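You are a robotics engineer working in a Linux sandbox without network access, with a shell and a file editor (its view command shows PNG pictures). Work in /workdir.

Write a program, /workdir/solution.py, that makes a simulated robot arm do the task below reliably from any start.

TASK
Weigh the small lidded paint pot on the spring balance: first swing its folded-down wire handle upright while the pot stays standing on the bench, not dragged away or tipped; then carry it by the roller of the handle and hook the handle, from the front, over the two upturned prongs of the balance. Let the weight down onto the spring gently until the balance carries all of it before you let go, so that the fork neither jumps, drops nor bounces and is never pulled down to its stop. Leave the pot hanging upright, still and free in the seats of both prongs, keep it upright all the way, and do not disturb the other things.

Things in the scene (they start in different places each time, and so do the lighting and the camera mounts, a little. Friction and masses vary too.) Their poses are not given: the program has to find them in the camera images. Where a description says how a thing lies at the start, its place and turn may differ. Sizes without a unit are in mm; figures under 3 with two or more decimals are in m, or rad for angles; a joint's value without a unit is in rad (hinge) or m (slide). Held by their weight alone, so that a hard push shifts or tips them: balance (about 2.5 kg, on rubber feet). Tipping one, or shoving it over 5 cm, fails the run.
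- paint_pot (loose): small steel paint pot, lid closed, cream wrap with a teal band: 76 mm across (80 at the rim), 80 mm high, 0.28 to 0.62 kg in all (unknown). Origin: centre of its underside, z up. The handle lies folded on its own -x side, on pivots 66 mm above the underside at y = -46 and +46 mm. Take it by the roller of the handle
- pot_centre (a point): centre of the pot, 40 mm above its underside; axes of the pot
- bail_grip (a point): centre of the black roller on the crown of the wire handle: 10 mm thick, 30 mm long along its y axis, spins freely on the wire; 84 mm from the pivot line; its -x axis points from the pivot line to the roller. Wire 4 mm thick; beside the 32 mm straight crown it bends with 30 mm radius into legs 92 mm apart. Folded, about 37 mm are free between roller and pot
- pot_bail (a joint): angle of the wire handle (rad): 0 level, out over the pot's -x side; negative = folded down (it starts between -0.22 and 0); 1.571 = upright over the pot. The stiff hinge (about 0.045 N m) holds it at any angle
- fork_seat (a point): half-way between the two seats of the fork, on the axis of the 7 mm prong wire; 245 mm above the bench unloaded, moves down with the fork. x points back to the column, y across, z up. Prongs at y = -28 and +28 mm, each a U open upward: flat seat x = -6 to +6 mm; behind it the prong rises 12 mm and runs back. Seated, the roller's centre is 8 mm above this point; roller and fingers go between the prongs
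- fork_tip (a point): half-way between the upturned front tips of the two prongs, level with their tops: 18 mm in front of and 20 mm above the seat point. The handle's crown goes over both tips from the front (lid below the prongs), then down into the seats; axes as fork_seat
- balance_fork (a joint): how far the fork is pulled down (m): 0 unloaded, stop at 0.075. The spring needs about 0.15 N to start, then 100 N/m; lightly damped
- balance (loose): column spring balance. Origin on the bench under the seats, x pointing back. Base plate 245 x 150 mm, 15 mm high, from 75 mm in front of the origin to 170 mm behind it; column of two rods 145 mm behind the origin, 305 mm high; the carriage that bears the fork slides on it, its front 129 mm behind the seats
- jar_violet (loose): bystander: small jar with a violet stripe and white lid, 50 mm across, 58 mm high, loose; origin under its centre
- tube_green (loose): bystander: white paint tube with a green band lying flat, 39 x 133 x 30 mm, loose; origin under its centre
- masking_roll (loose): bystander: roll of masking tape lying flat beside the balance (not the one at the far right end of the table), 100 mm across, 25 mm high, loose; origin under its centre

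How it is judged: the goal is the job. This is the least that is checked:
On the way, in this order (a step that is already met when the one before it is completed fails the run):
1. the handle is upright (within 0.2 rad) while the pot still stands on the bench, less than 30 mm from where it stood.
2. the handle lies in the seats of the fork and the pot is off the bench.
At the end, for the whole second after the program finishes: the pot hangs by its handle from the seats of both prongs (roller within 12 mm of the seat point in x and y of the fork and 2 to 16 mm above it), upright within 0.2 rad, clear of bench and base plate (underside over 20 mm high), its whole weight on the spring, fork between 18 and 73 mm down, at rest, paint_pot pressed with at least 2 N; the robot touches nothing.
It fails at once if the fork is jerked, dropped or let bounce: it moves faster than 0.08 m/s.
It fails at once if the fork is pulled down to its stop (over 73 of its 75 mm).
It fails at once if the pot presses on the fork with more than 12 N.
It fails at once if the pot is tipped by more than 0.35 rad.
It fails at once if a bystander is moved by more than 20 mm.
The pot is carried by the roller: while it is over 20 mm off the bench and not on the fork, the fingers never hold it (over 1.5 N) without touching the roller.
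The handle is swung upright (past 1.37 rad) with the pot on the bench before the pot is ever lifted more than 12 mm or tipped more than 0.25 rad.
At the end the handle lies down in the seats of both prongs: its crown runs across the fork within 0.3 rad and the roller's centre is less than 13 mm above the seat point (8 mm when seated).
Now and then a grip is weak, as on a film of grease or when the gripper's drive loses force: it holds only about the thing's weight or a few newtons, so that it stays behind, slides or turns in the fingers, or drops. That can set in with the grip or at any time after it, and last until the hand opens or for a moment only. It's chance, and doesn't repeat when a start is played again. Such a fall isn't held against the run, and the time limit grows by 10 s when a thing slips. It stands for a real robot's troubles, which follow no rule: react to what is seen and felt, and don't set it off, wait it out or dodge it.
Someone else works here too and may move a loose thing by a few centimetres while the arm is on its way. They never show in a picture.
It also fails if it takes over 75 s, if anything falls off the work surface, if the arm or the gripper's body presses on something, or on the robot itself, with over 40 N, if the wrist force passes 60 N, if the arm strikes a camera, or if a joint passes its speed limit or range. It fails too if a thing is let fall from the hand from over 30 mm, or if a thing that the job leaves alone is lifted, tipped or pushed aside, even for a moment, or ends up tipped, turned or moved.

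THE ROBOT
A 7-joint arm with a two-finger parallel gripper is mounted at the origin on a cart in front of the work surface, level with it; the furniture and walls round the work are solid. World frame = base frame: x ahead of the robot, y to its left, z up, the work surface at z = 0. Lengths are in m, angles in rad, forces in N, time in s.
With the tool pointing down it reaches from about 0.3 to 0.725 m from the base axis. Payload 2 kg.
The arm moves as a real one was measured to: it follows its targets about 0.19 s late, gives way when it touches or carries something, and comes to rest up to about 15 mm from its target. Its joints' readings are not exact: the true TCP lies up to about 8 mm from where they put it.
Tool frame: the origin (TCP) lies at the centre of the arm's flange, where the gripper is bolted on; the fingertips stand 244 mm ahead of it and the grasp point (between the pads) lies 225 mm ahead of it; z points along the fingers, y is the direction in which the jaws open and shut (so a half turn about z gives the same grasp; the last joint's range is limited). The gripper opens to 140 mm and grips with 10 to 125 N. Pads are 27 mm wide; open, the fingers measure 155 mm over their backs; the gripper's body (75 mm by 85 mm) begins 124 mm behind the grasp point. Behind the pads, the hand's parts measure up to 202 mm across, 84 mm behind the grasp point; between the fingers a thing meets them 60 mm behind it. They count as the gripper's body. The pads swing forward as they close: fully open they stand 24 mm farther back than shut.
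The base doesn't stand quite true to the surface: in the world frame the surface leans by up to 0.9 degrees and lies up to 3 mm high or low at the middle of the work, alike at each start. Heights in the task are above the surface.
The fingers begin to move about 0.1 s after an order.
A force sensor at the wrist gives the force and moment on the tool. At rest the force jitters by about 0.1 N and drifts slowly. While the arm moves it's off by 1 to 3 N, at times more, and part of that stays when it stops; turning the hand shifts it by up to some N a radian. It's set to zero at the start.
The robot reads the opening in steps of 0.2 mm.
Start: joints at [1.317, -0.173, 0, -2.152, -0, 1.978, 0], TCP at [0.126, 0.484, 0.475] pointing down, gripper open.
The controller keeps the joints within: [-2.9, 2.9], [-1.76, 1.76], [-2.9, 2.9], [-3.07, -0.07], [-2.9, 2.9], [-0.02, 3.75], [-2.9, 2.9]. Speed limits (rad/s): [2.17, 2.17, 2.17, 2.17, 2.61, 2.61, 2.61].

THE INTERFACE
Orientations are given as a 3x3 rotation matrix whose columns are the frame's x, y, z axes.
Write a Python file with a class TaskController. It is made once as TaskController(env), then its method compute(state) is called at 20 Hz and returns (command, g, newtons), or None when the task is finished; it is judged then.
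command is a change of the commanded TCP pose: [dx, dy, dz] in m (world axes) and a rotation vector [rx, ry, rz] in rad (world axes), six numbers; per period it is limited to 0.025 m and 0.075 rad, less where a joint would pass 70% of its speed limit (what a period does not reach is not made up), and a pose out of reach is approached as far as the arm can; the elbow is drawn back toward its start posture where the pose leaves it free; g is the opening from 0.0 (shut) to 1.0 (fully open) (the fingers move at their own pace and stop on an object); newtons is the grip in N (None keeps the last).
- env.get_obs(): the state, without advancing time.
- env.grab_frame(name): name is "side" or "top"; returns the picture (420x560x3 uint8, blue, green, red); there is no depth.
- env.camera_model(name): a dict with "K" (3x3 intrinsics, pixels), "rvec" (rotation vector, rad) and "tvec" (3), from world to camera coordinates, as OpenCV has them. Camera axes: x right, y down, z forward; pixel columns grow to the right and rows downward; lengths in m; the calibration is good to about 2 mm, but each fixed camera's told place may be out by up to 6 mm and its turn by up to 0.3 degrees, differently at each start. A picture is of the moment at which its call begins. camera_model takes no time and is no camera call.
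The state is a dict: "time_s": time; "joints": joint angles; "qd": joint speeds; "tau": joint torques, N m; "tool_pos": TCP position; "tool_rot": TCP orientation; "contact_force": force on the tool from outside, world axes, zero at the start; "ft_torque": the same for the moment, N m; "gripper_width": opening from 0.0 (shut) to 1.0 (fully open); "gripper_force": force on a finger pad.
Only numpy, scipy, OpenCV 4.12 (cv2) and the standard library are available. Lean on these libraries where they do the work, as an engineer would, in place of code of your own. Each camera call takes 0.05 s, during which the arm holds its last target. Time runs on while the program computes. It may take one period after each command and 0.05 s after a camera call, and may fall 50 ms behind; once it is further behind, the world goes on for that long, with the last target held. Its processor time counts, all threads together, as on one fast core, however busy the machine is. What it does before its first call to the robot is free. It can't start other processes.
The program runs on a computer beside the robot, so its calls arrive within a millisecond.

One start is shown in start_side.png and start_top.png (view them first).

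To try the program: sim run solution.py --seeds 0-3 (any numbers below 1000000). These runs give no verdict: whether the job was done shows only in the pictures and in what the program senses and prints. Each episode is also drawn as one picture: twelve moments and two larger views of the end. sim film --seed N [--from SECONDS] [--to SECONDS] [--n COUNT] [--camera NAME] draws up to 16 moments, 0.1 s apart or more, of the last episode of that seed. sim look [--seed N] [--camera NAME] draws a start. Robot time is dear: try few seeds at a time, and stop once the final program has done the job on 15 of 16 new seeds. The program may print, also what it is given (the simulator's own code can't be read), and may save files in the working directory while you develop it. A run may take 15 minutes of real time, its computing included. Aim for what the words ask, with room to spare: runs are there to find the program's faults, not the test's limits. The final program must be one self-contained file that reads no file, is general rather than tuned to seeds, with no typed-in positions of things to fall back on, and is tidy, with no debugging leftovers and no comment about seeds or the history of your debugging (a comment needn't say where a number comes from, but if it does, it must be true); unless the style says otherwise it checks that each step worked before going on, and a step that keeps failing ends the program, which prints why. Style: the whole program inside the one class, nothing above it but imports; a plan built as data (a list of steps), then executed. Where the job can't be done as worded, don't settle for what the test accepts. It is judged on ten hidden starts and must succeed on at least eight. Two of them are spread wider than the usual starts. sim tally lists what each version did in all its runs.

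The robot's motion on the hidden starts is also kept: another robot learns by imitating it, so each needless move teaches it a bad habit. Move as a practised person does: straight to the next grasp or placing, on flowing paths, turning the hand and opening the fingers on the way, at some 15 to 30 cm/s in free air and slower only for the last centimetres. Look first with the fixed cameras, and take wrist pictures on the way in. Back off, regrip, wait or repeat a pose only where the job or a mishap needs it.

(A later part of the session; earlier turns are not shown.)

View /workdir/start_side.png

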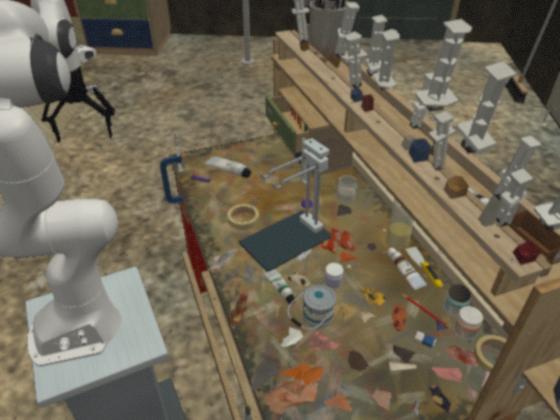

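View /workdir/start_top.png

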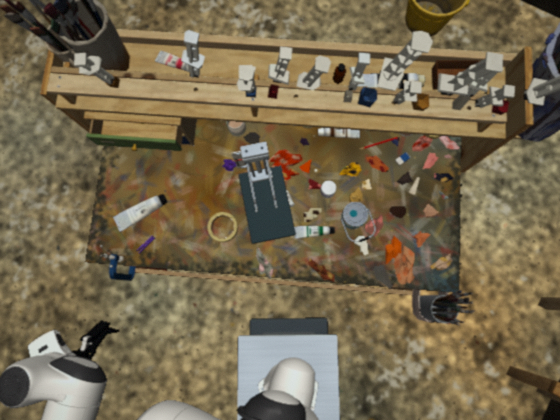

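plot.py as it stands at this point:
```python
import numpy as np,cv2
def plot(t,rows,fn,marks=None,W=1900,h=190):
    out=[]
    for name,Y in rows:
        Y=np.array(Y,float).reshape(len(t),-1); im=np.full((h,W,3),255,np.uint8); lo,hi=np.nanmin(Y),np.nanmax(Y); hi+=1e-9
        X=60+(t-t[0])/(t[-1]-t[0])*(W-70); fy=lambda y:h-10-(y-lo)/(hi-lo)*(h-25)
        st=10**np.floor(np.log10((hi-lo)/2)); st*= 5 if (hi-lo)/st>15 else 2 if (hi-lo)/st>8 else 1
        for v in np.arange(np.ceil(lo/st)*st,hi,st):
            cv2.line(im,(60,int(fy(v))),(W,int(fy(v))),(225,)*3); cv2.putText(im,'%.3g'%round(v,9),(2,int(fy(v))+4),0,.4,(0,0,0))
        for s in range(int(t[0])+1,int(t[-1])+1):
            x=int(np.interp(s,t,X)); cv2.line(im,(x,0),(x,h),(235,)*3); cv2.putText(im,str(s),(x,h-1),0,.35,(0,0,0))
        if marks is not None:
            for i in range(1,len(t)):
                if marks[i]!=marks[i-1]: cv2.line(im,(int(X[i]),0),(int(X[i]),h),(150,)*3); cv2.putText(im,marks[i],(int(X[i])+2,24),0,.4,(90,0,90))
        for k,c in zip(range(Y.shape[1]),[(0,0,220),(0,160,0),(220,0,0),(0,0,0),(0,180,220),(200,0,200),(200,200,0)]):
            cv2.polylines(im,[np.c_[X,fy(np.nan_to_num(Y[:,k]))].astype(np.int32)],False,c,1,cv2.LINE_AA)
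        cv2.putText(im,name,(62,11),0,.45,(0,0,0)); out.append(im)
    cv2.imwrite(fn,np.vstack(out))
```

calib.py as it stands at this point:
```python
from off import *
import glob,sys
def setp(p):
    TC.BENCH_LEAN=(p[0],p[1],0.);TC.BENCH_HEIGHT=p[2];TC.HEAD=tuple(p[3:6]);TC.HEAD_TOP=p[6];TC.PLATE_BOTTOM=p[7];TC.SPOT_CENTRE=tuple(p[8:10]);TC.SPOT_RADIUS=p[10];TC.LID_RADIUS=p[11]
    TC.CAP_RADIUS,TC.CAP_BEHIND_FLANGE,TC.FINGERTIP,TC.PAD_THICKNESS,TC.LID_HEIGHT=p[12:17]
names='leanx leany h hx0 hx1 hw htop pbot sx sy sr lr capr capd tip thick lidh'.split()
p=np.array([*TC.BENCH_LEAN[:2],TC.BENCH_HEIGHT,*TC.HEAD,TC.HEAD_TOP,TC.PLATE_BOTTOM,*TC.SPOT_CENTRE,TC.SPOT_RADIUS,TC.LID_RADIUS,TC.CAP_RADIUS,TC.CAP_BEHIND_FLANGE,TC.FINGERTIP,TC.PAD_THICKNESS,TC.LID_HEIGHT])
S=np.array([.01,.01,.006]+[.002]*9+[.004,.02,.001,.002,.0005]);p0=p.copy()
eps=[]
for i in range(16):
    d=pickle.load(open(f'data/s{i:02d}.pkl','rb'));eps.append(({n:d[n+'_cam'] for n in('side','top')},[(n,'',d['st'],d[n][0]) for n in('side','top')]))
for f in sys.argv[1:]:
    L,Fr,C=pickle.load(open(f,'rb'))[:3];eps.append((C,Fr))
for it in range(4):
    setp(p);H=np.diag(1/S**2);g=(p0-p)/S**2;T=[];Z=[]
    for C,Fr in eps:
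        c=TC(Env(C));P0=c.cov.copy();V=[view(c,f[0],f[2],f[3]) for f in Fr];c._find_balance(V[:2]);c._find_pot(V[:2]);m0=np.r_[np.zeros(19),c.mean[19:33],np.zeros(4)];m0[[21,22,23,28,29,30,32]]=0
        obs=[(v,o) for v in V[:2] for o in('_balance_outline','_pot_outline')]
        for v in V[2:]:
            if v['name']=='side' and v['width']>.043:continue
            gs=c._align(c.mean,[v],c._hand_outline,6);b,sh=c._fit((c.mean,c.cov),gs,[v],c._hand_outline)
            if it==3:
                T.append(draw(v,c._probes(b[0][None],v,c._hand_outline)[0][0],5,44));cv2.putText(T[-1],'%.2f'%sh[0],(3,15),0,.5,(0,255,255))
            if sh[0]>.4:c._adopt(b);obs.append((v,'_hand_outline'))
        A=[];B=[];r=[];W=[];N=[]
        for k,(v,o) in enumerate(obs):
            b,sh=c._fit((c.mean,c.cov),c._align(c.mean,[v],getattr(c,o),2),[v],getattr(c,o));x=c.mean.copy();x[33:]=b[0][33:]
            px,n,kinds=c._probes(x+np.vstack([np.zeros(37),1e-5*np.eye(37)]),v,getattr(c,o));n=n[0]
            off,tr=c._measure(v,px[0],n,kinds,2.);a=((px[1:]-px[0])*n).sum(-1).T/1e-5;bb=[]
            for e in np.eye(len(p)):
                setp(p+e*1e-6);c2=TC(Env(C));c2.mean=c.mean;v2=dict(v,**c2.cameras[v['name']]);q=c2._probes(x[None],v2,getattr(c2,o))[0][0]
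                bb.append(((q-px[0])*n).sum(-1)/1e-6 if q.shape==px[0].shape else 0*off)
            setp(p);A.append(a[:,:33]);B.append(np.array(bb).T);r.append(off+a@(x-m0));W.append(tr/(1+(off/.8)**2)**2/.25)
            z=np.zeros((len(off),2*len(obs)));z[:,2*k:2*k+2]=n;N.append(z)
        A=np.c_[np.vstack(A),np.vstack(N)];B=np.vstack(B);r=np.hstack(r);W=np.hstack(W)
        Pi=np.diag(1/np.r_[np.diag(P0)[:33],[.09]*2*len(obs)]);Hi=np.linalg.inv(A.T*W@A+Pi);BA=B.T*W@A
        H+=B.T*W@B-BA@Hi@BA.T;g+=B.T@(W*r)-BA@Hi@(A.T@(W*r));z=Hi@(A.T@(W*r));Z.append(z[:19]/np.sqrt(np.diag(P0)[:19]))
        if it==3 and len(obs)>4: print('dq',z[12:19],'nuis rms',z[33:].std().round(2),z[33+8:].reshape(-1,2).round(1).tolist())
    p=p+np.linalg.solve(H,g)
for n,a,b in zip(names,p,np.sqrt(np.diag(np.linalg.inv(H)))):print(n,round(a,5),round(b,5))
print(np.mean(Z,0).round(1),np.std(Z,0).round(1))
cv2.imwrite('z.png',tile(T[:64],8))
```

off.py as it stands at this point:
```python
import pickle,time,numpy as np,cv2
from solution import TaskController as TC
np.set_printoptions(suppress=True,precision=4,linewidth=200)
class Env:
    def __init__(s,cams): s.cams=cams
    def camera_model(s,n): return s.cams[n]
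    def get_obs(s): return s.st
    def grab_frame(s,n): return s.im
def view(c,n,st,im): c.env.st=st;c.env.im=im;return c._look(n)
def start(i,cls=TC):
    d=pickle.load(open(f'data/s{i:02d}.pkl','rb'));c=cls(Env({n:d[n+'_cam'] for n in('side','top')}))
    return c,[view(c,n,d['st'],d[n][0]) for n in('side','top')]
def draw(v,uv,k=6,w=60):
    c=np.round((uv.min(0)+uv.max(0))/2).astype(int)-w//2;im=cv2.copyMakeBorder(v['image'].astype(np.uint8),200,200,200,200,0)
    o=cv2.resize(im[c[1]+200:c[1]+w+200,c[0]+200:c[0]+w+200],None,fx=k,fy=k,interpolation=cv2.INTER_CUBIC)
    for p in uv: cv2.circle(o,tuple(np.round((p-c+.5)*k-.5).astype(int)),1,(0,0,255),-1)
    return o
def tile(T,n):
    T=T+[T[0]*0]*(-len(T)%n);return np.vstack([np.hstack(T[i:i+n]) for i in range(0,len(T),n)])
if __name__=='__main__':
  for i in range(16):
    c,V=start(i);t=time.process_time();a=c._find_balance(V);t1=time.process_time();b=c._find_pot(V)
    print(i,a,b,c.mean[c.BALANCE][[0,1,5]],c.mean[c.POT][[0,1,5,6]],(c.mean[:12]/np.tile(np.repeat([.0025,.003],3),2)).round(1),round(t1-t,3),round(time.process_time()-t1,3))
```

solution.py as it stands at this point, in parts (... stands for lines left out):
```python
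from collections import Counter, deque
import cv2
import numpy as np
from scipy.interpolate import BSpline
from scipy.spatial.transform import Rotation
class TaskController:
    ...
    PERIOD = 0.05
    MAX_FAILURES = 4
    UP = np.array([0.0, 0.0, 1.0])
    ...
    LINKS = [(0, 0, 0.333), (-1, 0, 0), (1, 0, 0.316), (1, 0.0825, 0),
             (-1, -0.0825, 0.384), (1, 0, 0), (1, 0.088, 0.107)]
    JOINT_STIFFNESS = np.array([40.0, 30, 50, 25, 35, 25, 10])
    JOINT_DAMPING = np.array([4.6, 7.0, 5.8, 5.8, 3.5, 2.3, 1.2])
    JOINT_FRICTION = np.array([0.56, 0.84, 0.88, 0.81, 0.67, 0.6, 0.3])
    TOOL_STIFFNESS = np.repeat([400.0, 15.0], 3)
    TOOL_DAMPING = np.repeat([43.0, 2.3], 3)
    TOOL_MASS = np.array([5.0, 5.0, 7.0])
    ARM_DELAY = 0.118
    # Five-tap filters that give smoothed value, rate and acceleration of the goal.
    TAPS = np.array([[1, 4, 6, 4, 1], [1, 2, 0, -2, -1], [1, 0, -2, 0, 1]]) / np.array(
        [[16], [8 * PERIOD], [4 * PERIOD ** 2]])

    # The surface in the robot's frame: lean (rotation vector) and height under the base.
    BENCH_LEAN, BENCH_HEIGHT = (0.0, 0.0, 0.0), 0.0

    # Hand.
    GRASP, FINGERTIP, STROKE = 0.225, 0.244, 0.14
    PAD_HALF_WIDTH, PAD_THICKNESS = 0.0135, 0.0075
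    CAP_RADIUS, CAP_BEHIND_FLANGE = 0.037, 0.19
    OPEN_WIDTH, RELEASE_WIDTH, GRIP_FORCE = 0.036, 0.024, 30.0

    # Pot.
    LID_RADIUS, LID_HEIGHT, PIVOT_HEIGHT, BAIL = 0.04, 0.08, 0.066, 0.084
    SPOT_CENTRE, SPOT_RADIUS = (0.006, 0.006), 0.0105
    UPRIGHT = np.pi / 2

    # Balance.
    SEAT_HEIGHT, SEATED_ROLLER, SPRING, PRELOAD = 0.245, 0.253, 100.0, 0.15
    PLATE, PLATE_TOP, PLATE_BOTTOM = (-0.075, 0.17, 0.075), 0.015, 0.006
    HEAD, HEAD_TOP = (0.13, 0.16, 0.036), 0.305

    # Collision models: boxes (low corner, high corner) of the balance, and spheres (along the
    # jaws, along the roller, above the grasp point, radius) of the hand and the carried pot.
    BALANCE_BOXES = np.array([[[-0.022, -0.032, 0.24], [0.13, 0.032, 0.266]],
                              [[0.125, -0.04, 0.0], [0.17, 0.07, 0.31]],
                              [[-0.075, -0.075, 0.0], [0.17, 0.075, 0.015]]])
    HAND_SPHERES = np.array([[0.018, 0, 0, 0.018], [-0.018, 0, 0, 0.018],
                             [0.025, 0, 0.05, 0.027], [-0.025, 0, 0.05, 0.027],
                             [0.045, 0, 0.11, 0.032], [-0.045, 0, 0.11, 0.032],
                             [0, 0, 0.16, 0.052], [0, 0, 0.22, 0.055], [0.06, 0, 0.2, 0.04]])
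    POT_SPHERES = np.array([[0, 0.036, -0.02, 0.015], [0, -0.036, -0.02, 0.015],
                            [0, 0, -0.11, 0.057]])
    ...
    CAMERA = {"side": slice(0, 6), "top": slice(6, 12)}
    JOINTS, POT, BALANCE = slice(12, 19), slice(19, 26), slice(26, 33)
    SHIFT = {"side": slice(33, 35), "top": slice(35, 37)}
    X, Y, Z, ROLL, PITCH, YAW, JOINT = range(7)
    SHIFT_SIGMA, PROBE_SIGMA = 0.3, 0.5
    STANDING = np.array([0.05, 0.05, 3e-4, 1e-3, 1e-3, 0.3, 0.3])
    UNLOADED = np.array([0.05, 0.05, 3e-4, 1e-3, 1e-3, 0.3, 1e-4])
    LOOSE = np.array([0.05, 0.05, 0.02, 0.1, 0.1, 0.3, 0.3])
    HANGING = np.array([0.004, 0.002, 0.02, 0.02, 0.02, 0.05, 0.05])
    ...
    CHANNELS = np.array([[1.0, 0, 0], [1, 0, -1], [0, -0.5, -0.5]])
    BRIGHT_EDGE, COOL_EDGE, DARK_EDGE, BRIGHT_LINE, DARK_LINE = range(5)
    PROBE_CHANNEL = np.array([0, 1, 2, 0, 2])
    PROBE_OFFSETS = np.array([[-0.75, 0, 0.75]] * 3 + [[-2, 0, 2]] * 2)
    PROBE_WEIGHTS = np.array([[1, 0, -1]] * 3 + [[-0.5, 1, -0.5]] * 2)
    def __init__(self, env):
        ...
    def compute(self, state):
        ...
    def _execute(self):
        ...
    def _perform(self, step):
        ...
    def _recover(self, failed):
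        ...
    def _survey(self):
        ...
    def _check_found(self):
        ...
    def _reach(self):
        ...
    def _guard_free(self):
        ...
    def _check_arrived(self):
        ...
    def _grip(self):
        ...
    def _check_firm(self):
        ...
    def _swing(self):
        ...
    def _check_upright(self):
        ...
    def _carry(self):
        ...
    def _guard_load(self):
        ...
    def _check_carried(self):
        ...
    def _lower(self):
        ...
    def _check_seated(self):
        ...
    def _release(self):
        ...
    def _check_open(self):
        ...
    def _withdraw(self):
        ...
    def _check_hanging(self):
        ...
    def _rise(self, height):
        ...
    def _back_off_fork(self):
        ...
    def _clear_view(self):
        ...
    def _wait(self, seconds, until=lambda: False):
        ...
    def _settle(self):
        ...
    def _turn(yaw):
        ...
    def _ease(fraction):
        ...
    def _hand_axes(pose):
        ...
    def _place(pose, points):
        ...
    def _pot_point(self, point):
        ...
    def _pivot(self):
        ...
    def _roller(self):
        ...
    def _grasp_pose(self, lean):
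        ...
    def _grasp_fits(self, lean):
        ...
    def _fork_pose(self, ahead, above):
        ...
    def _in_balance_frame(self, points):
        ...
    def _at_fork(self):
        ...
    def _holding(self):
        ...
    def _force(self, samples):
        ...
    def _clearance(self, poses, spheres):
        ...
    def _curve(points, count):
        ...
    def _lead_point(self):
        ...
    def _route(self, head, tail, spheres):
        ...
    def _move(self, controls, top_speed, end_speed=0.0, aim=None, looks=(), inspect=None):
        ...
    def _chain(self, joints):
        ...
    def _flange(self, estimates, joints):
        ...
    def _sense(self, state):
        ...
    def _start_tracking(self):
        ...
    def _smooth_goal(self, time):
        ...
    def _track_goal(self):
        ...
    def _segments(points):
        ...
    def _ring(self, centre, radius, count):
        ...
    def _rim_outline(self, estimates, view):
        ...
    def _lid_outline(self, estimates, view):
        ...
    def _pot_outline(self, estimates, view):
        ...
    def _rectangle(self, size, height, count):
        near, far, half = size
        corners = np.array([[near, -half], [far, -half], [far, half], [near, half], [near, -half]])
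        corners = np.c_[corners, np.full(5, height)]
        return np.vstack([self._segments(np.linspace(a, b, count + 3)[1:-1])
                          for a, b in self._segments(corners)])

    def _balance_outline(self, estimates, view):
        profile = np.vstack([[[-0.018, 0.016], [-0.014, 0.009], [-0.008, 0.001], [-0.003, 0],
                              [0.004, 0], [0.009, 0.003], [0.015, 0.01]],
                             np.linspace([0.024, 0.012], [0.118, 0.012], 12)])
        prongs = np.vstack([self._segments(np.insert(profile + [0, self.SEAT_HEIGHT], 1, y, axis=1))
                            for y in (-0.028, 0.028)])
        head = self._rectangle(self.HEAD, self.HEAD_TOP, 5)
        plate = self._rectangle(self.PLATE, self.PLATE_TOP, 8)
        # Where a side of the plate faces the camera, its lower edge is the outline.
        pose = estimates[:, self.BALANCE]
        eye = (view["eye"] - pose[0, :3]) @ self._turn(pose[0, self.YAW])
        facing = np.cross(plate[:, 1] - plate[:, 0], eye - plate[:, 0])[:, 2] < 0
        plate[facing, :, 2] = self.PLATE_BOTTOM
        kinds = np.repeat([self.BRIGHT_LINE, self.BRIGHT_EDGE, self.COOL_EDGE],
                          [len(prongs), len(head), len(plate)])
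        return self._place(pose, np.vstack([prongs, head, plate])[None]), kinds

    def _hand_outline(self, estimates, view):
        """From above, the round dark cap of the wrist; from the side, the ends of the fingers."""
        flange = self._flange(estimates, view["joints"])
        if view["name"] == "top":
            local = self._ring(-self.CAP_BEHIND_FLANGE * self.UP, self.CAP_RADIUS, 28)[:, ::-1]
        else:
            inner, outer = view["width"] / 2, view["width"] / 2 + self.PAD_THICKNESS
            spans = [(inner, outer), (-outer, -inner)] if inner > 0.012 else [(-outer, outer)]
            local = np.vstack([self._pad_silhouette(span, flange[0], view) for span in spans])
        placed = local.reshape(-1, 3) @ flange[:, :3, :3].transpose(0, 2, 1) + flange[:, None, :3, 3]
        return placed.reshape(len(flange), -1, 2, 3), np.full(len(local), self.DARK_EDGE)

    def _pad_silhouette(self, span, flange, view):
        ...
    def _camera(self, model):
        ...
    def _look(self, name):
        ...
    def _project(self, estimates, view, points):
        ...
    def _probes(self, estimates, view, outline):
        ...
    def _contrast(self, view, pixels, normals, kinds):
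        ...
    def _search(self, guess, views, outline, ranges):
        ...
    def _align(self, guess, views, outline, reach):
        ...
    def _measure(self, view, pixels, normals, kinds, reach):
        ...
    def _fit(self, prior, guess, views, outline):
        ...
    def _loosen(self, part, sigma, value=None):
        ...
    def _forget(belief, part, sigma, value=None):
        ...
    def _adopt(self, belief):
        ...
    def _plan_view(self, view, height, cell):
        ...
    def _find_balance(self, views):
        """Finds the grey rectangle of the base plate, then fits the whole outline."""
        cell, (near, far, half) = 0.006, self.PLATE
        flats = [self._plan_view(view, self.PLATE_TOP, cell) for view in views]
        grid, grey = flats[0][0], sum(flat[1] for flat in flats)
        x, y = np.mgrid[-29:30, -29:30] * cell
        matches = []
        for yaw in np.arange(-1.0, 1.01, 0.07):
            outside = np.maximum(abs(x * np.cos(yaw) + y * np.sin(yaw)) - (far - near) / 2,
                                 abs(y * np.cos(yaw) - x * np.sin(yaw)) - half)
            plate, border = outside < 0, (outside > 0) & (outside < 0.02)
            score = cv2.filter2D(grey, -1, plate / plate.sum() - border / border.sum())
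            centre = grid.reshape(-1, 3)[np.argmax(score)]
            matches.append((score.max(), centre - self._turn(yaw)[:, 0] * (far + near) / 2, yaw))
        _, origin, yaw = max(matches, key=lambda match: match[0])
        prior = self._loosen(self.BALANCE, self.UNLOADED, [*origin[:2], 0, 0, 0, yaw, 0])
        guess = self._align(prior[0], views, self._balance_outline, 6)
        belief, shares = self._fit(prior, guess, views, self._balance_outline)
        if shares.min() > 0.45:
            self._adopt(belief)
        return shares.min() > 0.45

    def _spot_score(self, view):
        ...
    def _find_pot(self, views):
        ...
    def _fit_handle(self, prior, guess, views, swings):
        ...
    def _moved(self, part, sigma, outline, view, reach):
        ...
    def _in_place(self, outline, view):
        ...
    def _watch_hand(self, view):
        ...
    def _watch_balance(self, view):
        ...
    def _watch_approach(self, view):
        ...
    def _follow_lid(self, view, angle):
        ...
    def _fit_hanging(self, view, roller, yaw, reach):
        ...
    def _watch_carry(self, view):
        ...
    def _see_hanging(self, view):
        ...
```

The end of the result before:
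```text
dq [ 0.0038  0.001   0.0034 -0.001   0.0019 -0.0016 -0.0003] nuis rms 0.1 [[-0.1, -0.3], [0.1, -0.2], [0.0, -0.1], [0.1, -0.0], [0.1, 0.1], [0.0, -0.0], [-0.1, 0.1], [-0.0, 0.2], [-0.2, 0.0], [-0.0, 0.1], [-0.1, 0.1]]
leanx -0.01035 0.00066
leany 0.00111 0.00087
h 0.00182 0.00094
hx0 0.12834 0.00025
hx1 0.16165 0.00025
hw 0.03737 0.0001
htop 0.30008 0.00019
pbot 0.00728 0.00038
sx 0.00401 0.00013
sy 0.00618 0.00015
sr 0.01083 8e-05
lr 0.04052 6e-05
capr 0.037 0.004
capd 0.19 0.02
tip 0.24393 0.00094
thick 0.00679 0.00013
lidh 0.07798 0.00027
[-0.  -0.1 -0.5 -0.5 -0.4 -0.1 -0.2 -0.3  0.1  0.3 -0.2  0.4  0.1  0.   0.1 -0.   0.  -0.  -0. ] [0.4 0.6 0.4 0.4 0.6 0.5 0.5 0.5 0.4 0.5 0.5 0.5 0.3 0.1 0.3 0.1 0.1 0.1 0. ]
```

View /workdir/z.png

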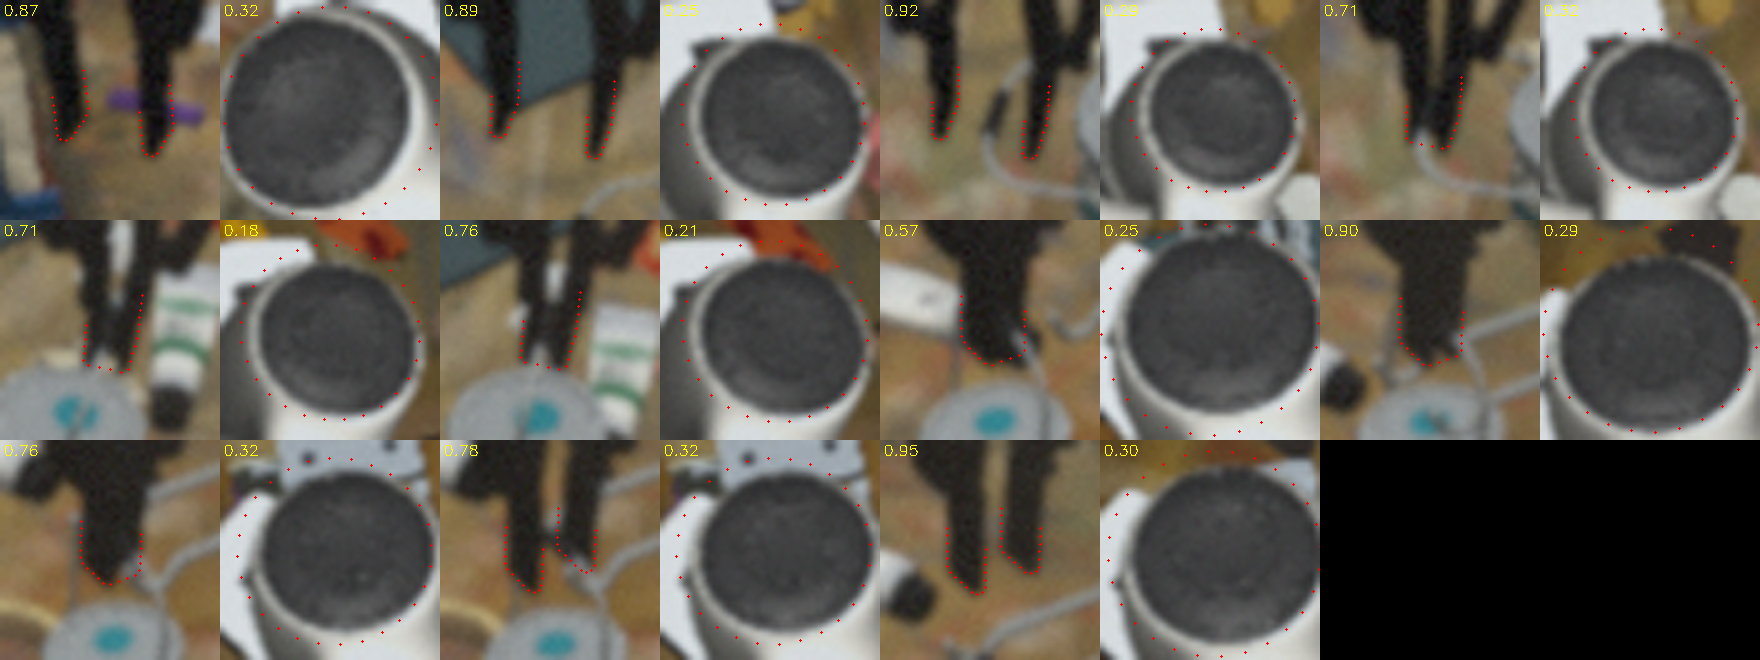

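```bash
cd /workdir; python3 - <<'E'
s=open('solution.py').read()
s=s.replace("    CAP_RADIUS, CAP_BEHIND_FLANGE = 0.037, 0.19\n","    # The wrist's cap is an ellipse; given in the tool frame with the last joint at zero.\n    CAP_CENTRE, CAP_RADII = (0.0, 0.0, -0.19), (0.03, 0.032)\n")
s=s.replace("""            local = self._ring(-self.CAP_BEHIND_FLANGE * self.UP, self.CAP_RADIUS, 28)[:, ::-1]
""","""            cap = self._ring(self.CAP_CENTRE, np.r_[self.CAP_RADII, 0], 28)
            local = cap[:, ::-1] @ self._turn(view["joints"][6])
""")
s=s.replace("(0.0, 0.0, 0.0), 0.0","(-0.0103, 0.0011, 0.0), 0.0018").replace("(0.13, 0.16, 0.036), 0.305","(0.1283, 0.1617, 0.0374), 0.3").replace("(0.006, 0.006), 0.0105","(0.004, 0.0062), 0.0108")
open('solution.py','w').write(s)
s=open('calib.py').read()
s=s.replace("TC.CAP_RADIUS,TC.CAP_BEHIND_FLANGE,TC.FINGERTIP,TC.PAD_THICKNESS,TC.LID_HEIGHT=p[12:17]","TC.FINGERTIP,TC.PAD_THICKNESS,TC.LID_HEIGHT=p[12:15];TC.CAP_CENTRE=(p[15],0,p[16]);TC.CAP_RADII=tuple(p[17:19])")
s=s.replace("capr capd tip thick lidh","tip thick lidh capx capz ra rb").replace("TC.CAP_RADIUS,TC.CAP_BEHIND_FLANGE,TC.FINGERTIP,TC.PAD_THICKNESS,TC.LID_HEIGHT]","TC.FINGERTIP,TC.PAD_THICKNESS,TC.LID_HEIGHT,*TC.CAP_CENTRE[::2],*TC.CAP_RADII]").replace("[.004,.02,.001,.002,.0005]","[.001,.002,.0005,.004,.02,.004,.004]")
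open('calib.py','w').write(s)
E
OMP_NUM_THREADS=1 python3 calib.py logs/exp1.pkl
```

View /workdir/z.png

```text
dq [ 0.0032 -0.0009  0.0026 -0.0009  0.0039 -0.0031 -0.0001] nuis rms 0.09 [[0.0, -0.3], [0.1, -0.1], [0.1, -0.2], [-0.0, -0.0], [-0.0, -0.1], [0.0, -0.1], [0.0, -0.0], [0.1, -0.0], [0.0, 0.1], [-0.0, 0.0], [0.0, -0.0], [0.0, 0.0], [-0.1, 0.1], [-0.0, 0.1], [0.0, 0.2], [-0.0, 0.1], [-0.2, 0.1], [0.0, -0.1], [-0.1, 0.1], [0.0, -0.1], [-0.1, 0.1], [-0.0, 0.1]]
leanx -0.01088 0.00065
leany 0.00104 0.00087
h 0.00197 0.0009
hx0 0.12837 0.00025
hx1 0.16171 0.00025
hw 0.03745 0.0001
htop 0.29992 0.00019
pbot 0.00752 0.00036
sx 0.00399 0.00013
sy 0.00618 0.00015
sr 0.01083 8e-05
lr 0.04051 6e-05
tip 0.2437 0.0009
thick 0.00677 0.00013
lidh 0.07797 0.00027
capx -0.00129 0.00132
capz -0.18487 0.00306
ra 0.03183 0.00015
rb 0.03293 0.00014
[-0.  -0.1 -0.5 -0.5 -0.5 -0.1 -0.2 -0.4  0.1  0.4 -0.2  0.4  0.1 -0.   0.1 -0.   0.1 -0.1 -0. ] [0.4 0.6 0.4 0.4 0.6 0.6 0.5 0.5 0.4 0.5 0.5 0.5 0.3 0.1 0.2 0.1 0.3 0.2 0. ]
```

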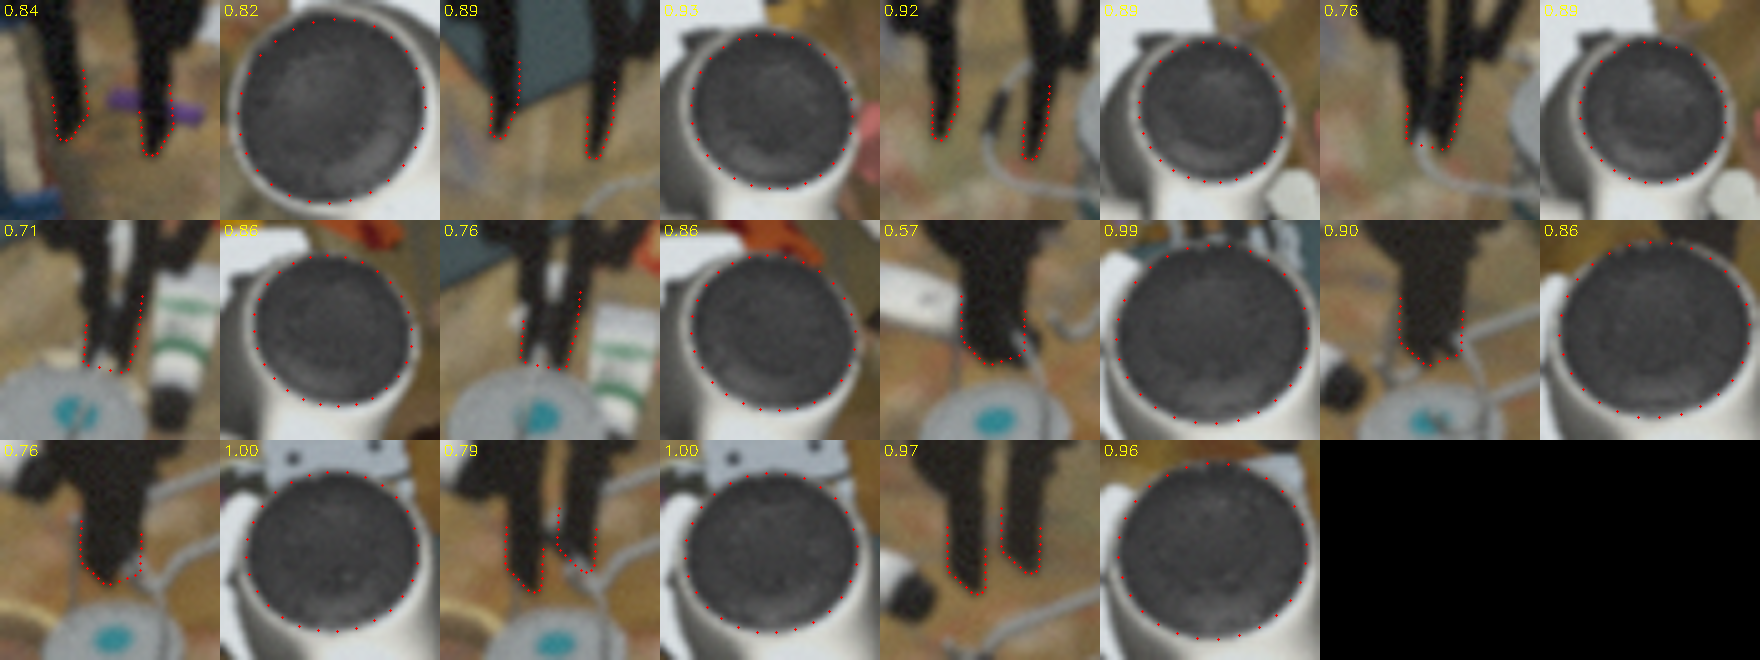

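```bash
cd /workdir; python3 - <<'E'
s=open('solution.py').read()
s=s.replace("(-0.0103, 0.0011, 0.0), 0.0018","(-0.0109, 0.001, 0.0), 0.002").replace("(0.0, 0.0, -0.19), (0.03, 0.032)","(-0.0013, 0.0, -0.185), (0.0318, 0.0329)").replace("0.0135, 0.0075","0.0135, 0.0068").replace("0.04, 0.08, 0.066, 0.084","0.0405, 0.078, 0.066, 0.084").replace("0.015, 0.006\n","0.015, 0.0075\n")
open('solution.py','w').write(s)
E
python3 - <<'E'
from off import *
L,Fr,C=pickle.load(open('logs/exp1.pkl','rb'));c=TC(Env(C));V=[view(c,f[0],f[2],f[3]) for f in Fr];c._find_balance(V[:2]);c._find_pot(V[:2])
def rel(x,q):
    h=(c._flange(x[None],q)[0]@[0,0,.225,1])[:3];b=x[c.BALANCE];return (h-b[:3])@c._turn(b[5])
q=Fr[-4][2]['joints']
for v,f in zip(V[1:],Fr[1:]):
    c._watch_hand(v);J=np.array([(rel(c.mean+e*1e-6,q)-rel(c.mean,q))/1e-6 for e in np.eye(37)]).T
    print(f[:2],rel(c.mean,q),np.sqrt(np.diag(J@c.cov@J.T)))
E
cat > mkdev.py <<'E'
import sys
extra=open(sys.argv[1]).read() if len(sys.argv)>1 else ''
open('dev.py','w').write(open('solution.py').read()+'''
import pickle,time
Base=TaskController
np.set_printoptions(suppress=True,precision=4,linewidth=200)
class TaskController(Base):
    def __init__(s,env):
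        super().__init__(env);s.L=[];s.Fr=[];s.ph='';s.C={n:env.camera_model(n) for n in s.CAMERA};s.id='%06d'%(abs(s.C['top']['tvec'][2])*1e9%1e6);s.fits=[];print('ID',s.id)
    def _perform(s,step):
        s.ph=step['name'];r=yield from super()._perform(step)
        x={'survey':lambda:(s.mean[s.POT],s.mean[s.BALANCE][[0,1,5]]),'grip':lambda:(s.hold,s.force_zero),'swing':lambda:('drag %.4f'%s.dragged,s.hold,s.hand-s._pivot()),'carry':lambda:'W %.2f hold %.4f'%(s.weight,s.hold[2]),
           'lower':lambda:('W %.2f seat %.4f'%(s.weight,s.seat_error),s._in_balance_frame(s.hand),s._force(6)),'withdraw':lambda:s._force(6)}
        try:print(' %.1f'%s.now,s.ph,x[s.ph]() if s.ph in x else '')
        except Exception as e:print(s.ph,e)
        s.ph='rec';return r
    def _look(s,n):
        st=s.env.get_obs();v=super()._look(n);s.Fr.append((n,s.ph,st,v['image'].astype(np.uint8),s.mean.copy()));return v
    def _fit(s,p,g,V,o):
        r=super()._fit(p,g,V,o);s.fits.append((len(s.Fr)-1,s.ph,o.__name__,[v['name'] for v in V],r[1],r[0][0]));return r
    def tamper(s,r):return r
    def compute(s,st):
        try:r=super().compute(st)
        except Exception:
            import traceback;print(traceback.format_exc());r=None
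        if r is None:pickle.dump((s.L,s.Fr,s.C,s.fits),open('/workdir/logs/%s.pkl'%s.id,'wb'));return r
        s.L.append(dict(s.state,ph=s.ph,goal=s.goal.copy(),hand=s.hand.copy(),due=s._smooth_goal(s.now-s.ARM_DELAY)[0],cmd=r[0],g=r[1],zero=s.force_zero.copy(),mean=s.mean.copy()))
        return s.tamper(r)
'''+extra)
E
cat > run.sh <<'E'
python3 mkdev.py $2; sim run dev.py --seeds $1 > log.txt; cat log.txt; python3 - <<'P'
import re,os
for s,k in re.findall(r'seed (\d+):[^\n]*\n(?:(?!seed ).*\n)*?\s*ID (\d+)',open('log.txt').read()):
    if os.path.exists(f'logs/{k}.pkl'):os.rename(f'logs/{k}.pkl',f'logs/r{s}.pkl')
P
E
cat > show.py <<'E'
from off import *
from plot import plot
import sys
L,Fr,C,fits=pickle.load(open(f'logs/r{sys.argv[1]}.pkl','rb'))
if len(sys.argv)>2:L=[l for l in L if float(sys.argv[2])<=l['time_s']<=float(sys.argv[3])]
g=lambda k:np.array([l[k] for l in L]);t=g('time_s');v=np.gradient(g('hand'),t,axis=0)
plot(t,[('hand',g('hand')),('vel',np.c_[v,np.linalg.norm(v,axis=1)]),('err mm',1e3*(g('hand')-g('due')[:,:3])),('F',g('contact_force')),('M',g('ft_torque')),('width mm',np.minimum(np.c_[g('gripper_width'),g('g')]*140,16)),('sqrt gf',g('gripper_force')**.5)],'z.png',g('ph'),h=200)
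c=TC(Env(C));T=[]
for k,ph,o,ns,sh,x in fits:
    for j,n in enumerate(ns):
        f=Fr[k-len(ns)+1+j] if len(ns)>1 or Fr[k][0]==n else Fr[k-1];v=view(c,n,f[2],f[3]);c.mean=x;uv=c._probes(x[None],v,getattr(c,o))[0][0]
        big=o=='_balance_outline';T.append(draw(v,uv,1 if big else 3,192 if big else 64));cv2.putText(T[-1],'%.1f %s %.2f'%(f[2]['time_s'],o[1:4],sh[j]),(3,15),0,.5,(0,255,255))
cv2.imwrite('z2.png',tile(T[:80],10))
E
sh run.sh 7; python3 show.py 7
```

View /workdir/z.png

View /workdir/z2.png

```text
('top', '') [0.001  0.0044 0.2068] [0.0035 0.0037 0.0021]
('side', 'transit') [0.001  0.0044 0.2068] [0.0035 0.0037 0.0021]
('top', 'transit') [-0.0019  0.0067  0.2079] [0.0025 0.0018 0.002 ]
('side', 'transit') [-0.0019  0.0067  0.2079] [0.0025 0.0018 0.002 ]
('top', 'transit') [-0.0018  0.0073  0.2079] [0.0021 0.0016 0.0019]
('side', 'down') [-0.0018  0.0073  0.2079] [0.0021 0.0016 0.0019]
('top', 'down') [-0.0021  0.0073  0.2076] [0.002  0.0016 0.0017]
('side', 'close') [-0.0042  0.0081  0.2065] [0.0012 0.0014 0.0012]
('top', 'close') [-0.0042  0.0081  0.2065] [0.0012 0.0014 0.0012]
('side', 'swing') [-0.0044  0.0086  0.2067] [0.0012 0.0013 0.0011]
('top', 'swing') [-0.0044  0.0087  0.2066] [0.0012 0.0012 0.0011]
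('side', 'lift') [-0.0045  0.009   0.2069] [0.0011 0.0012 0.0011]
('top', 'lift') [-0.0045  0.0091  0.2068] [0.0011 0.0012 0.0011]
('side', 'carry') [-0.0049  0.0092  0.2068] [0.001  0.0011 0.001 ]
('top', 'carry') [-0.005   0.0092  0.207 ] [0.001  0.0011 0.0009]
('side', 'in') [-0.0051  0.0092  0.2068] [0.001  0.0011 0.0009]
('top', 'in') [-0.0052  0.0092  0.2068] [0.001  0.0011 0.0009]
('side', 'lower') [-0.0053  0.0094  0.2067] [0.0009 0.0011 0.0009]
('top', 'lower') [-0.0052  0.0094  0.2068] [0.0009 0.0011 0.0009]
('side', 'open') [-0.0052  0.0095  0.2067] [0.0009 0.0011 0.0009]
('top', 'open') [-0.0052  0.0095  0.2068] [0.0009 0.0011 0.0009]
('side', 'up') [-0.0052  0.0096  0.2068] [0.0009 0.0011 0.0008]
('top', 'up') [-0.0052  0.0096  0.2068] [0.0009 0.0011 0.0008]
seed 7: ran (25.44 s, 0.09 s of it while the program computed)
  peaks (forces smoothed over 0.04 s; joint_speed as a share of its limit): {'wrist_N': 14.79, 'joint_speed': 0.46}
  printed:
    ID 060795
     0.2 survey (array([ 0.5028, -0.1861, -0.    ,  0.    , -0.    , -0.6783, -0.1153]), array([0.5199, 0.0901, 0.1613]))
     4.2 reach 
     4.5 grip (array([-0.0002,  0.0008,  0.0038]), array([-0.1084, -0.2134, -0.1078]))
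     6.7 swing ('drag 0.0015', array([-0.0002,  0.0008,  0.0027]), array([ 0.001 , -0.0012,  0.0813]))
    carry 'TaskController' object has no attribute 'weight'
    6.8 s: carry failed: the pot or the hand is caught
     8.7 survey (array([ 0.5066, -0.1883,  0.    ,  0.    ,  0.    , -1.2345,  1.802 ]), array([0.5242, 0.0887, 0.1605]))
     10.1 reach 
    10.1 s: reach failed: the hand ran into something
     11.6 survey (array([ 0.506 , -0.1892,  0.    ,  0.    ,  0.    , -0.5623,  1.794 ]), array([0.524 , 0.0889, 0.1606]))
     13.3 reach 
     13.6 grip (array([-0.0004,  0.0004,  0.0024]), array([ 0.0014, -0.2497, -0.0512]))
     14.4 swing ('drag 0.0042', array([-0.0004,  0.0004,  0.0025]), array([ 0.0039, -0.0004,  0.0815]))
     17.3 carry W 4.18 hold 0.0025
     20.2 lower ('W 4.72 seat 0.0008', array([ 0.0006, -0.0004,  0.2059]), array([-0.0362, -0.1335, -0.0252]))
     22.5 release 
     24.1 withdraw [0.0494 0.2258 0.1412]
    24.1 s: the pot hangs on the balance
seed 7 drawn, picture: /workdir/pics/film_20_7.png
1 run
```

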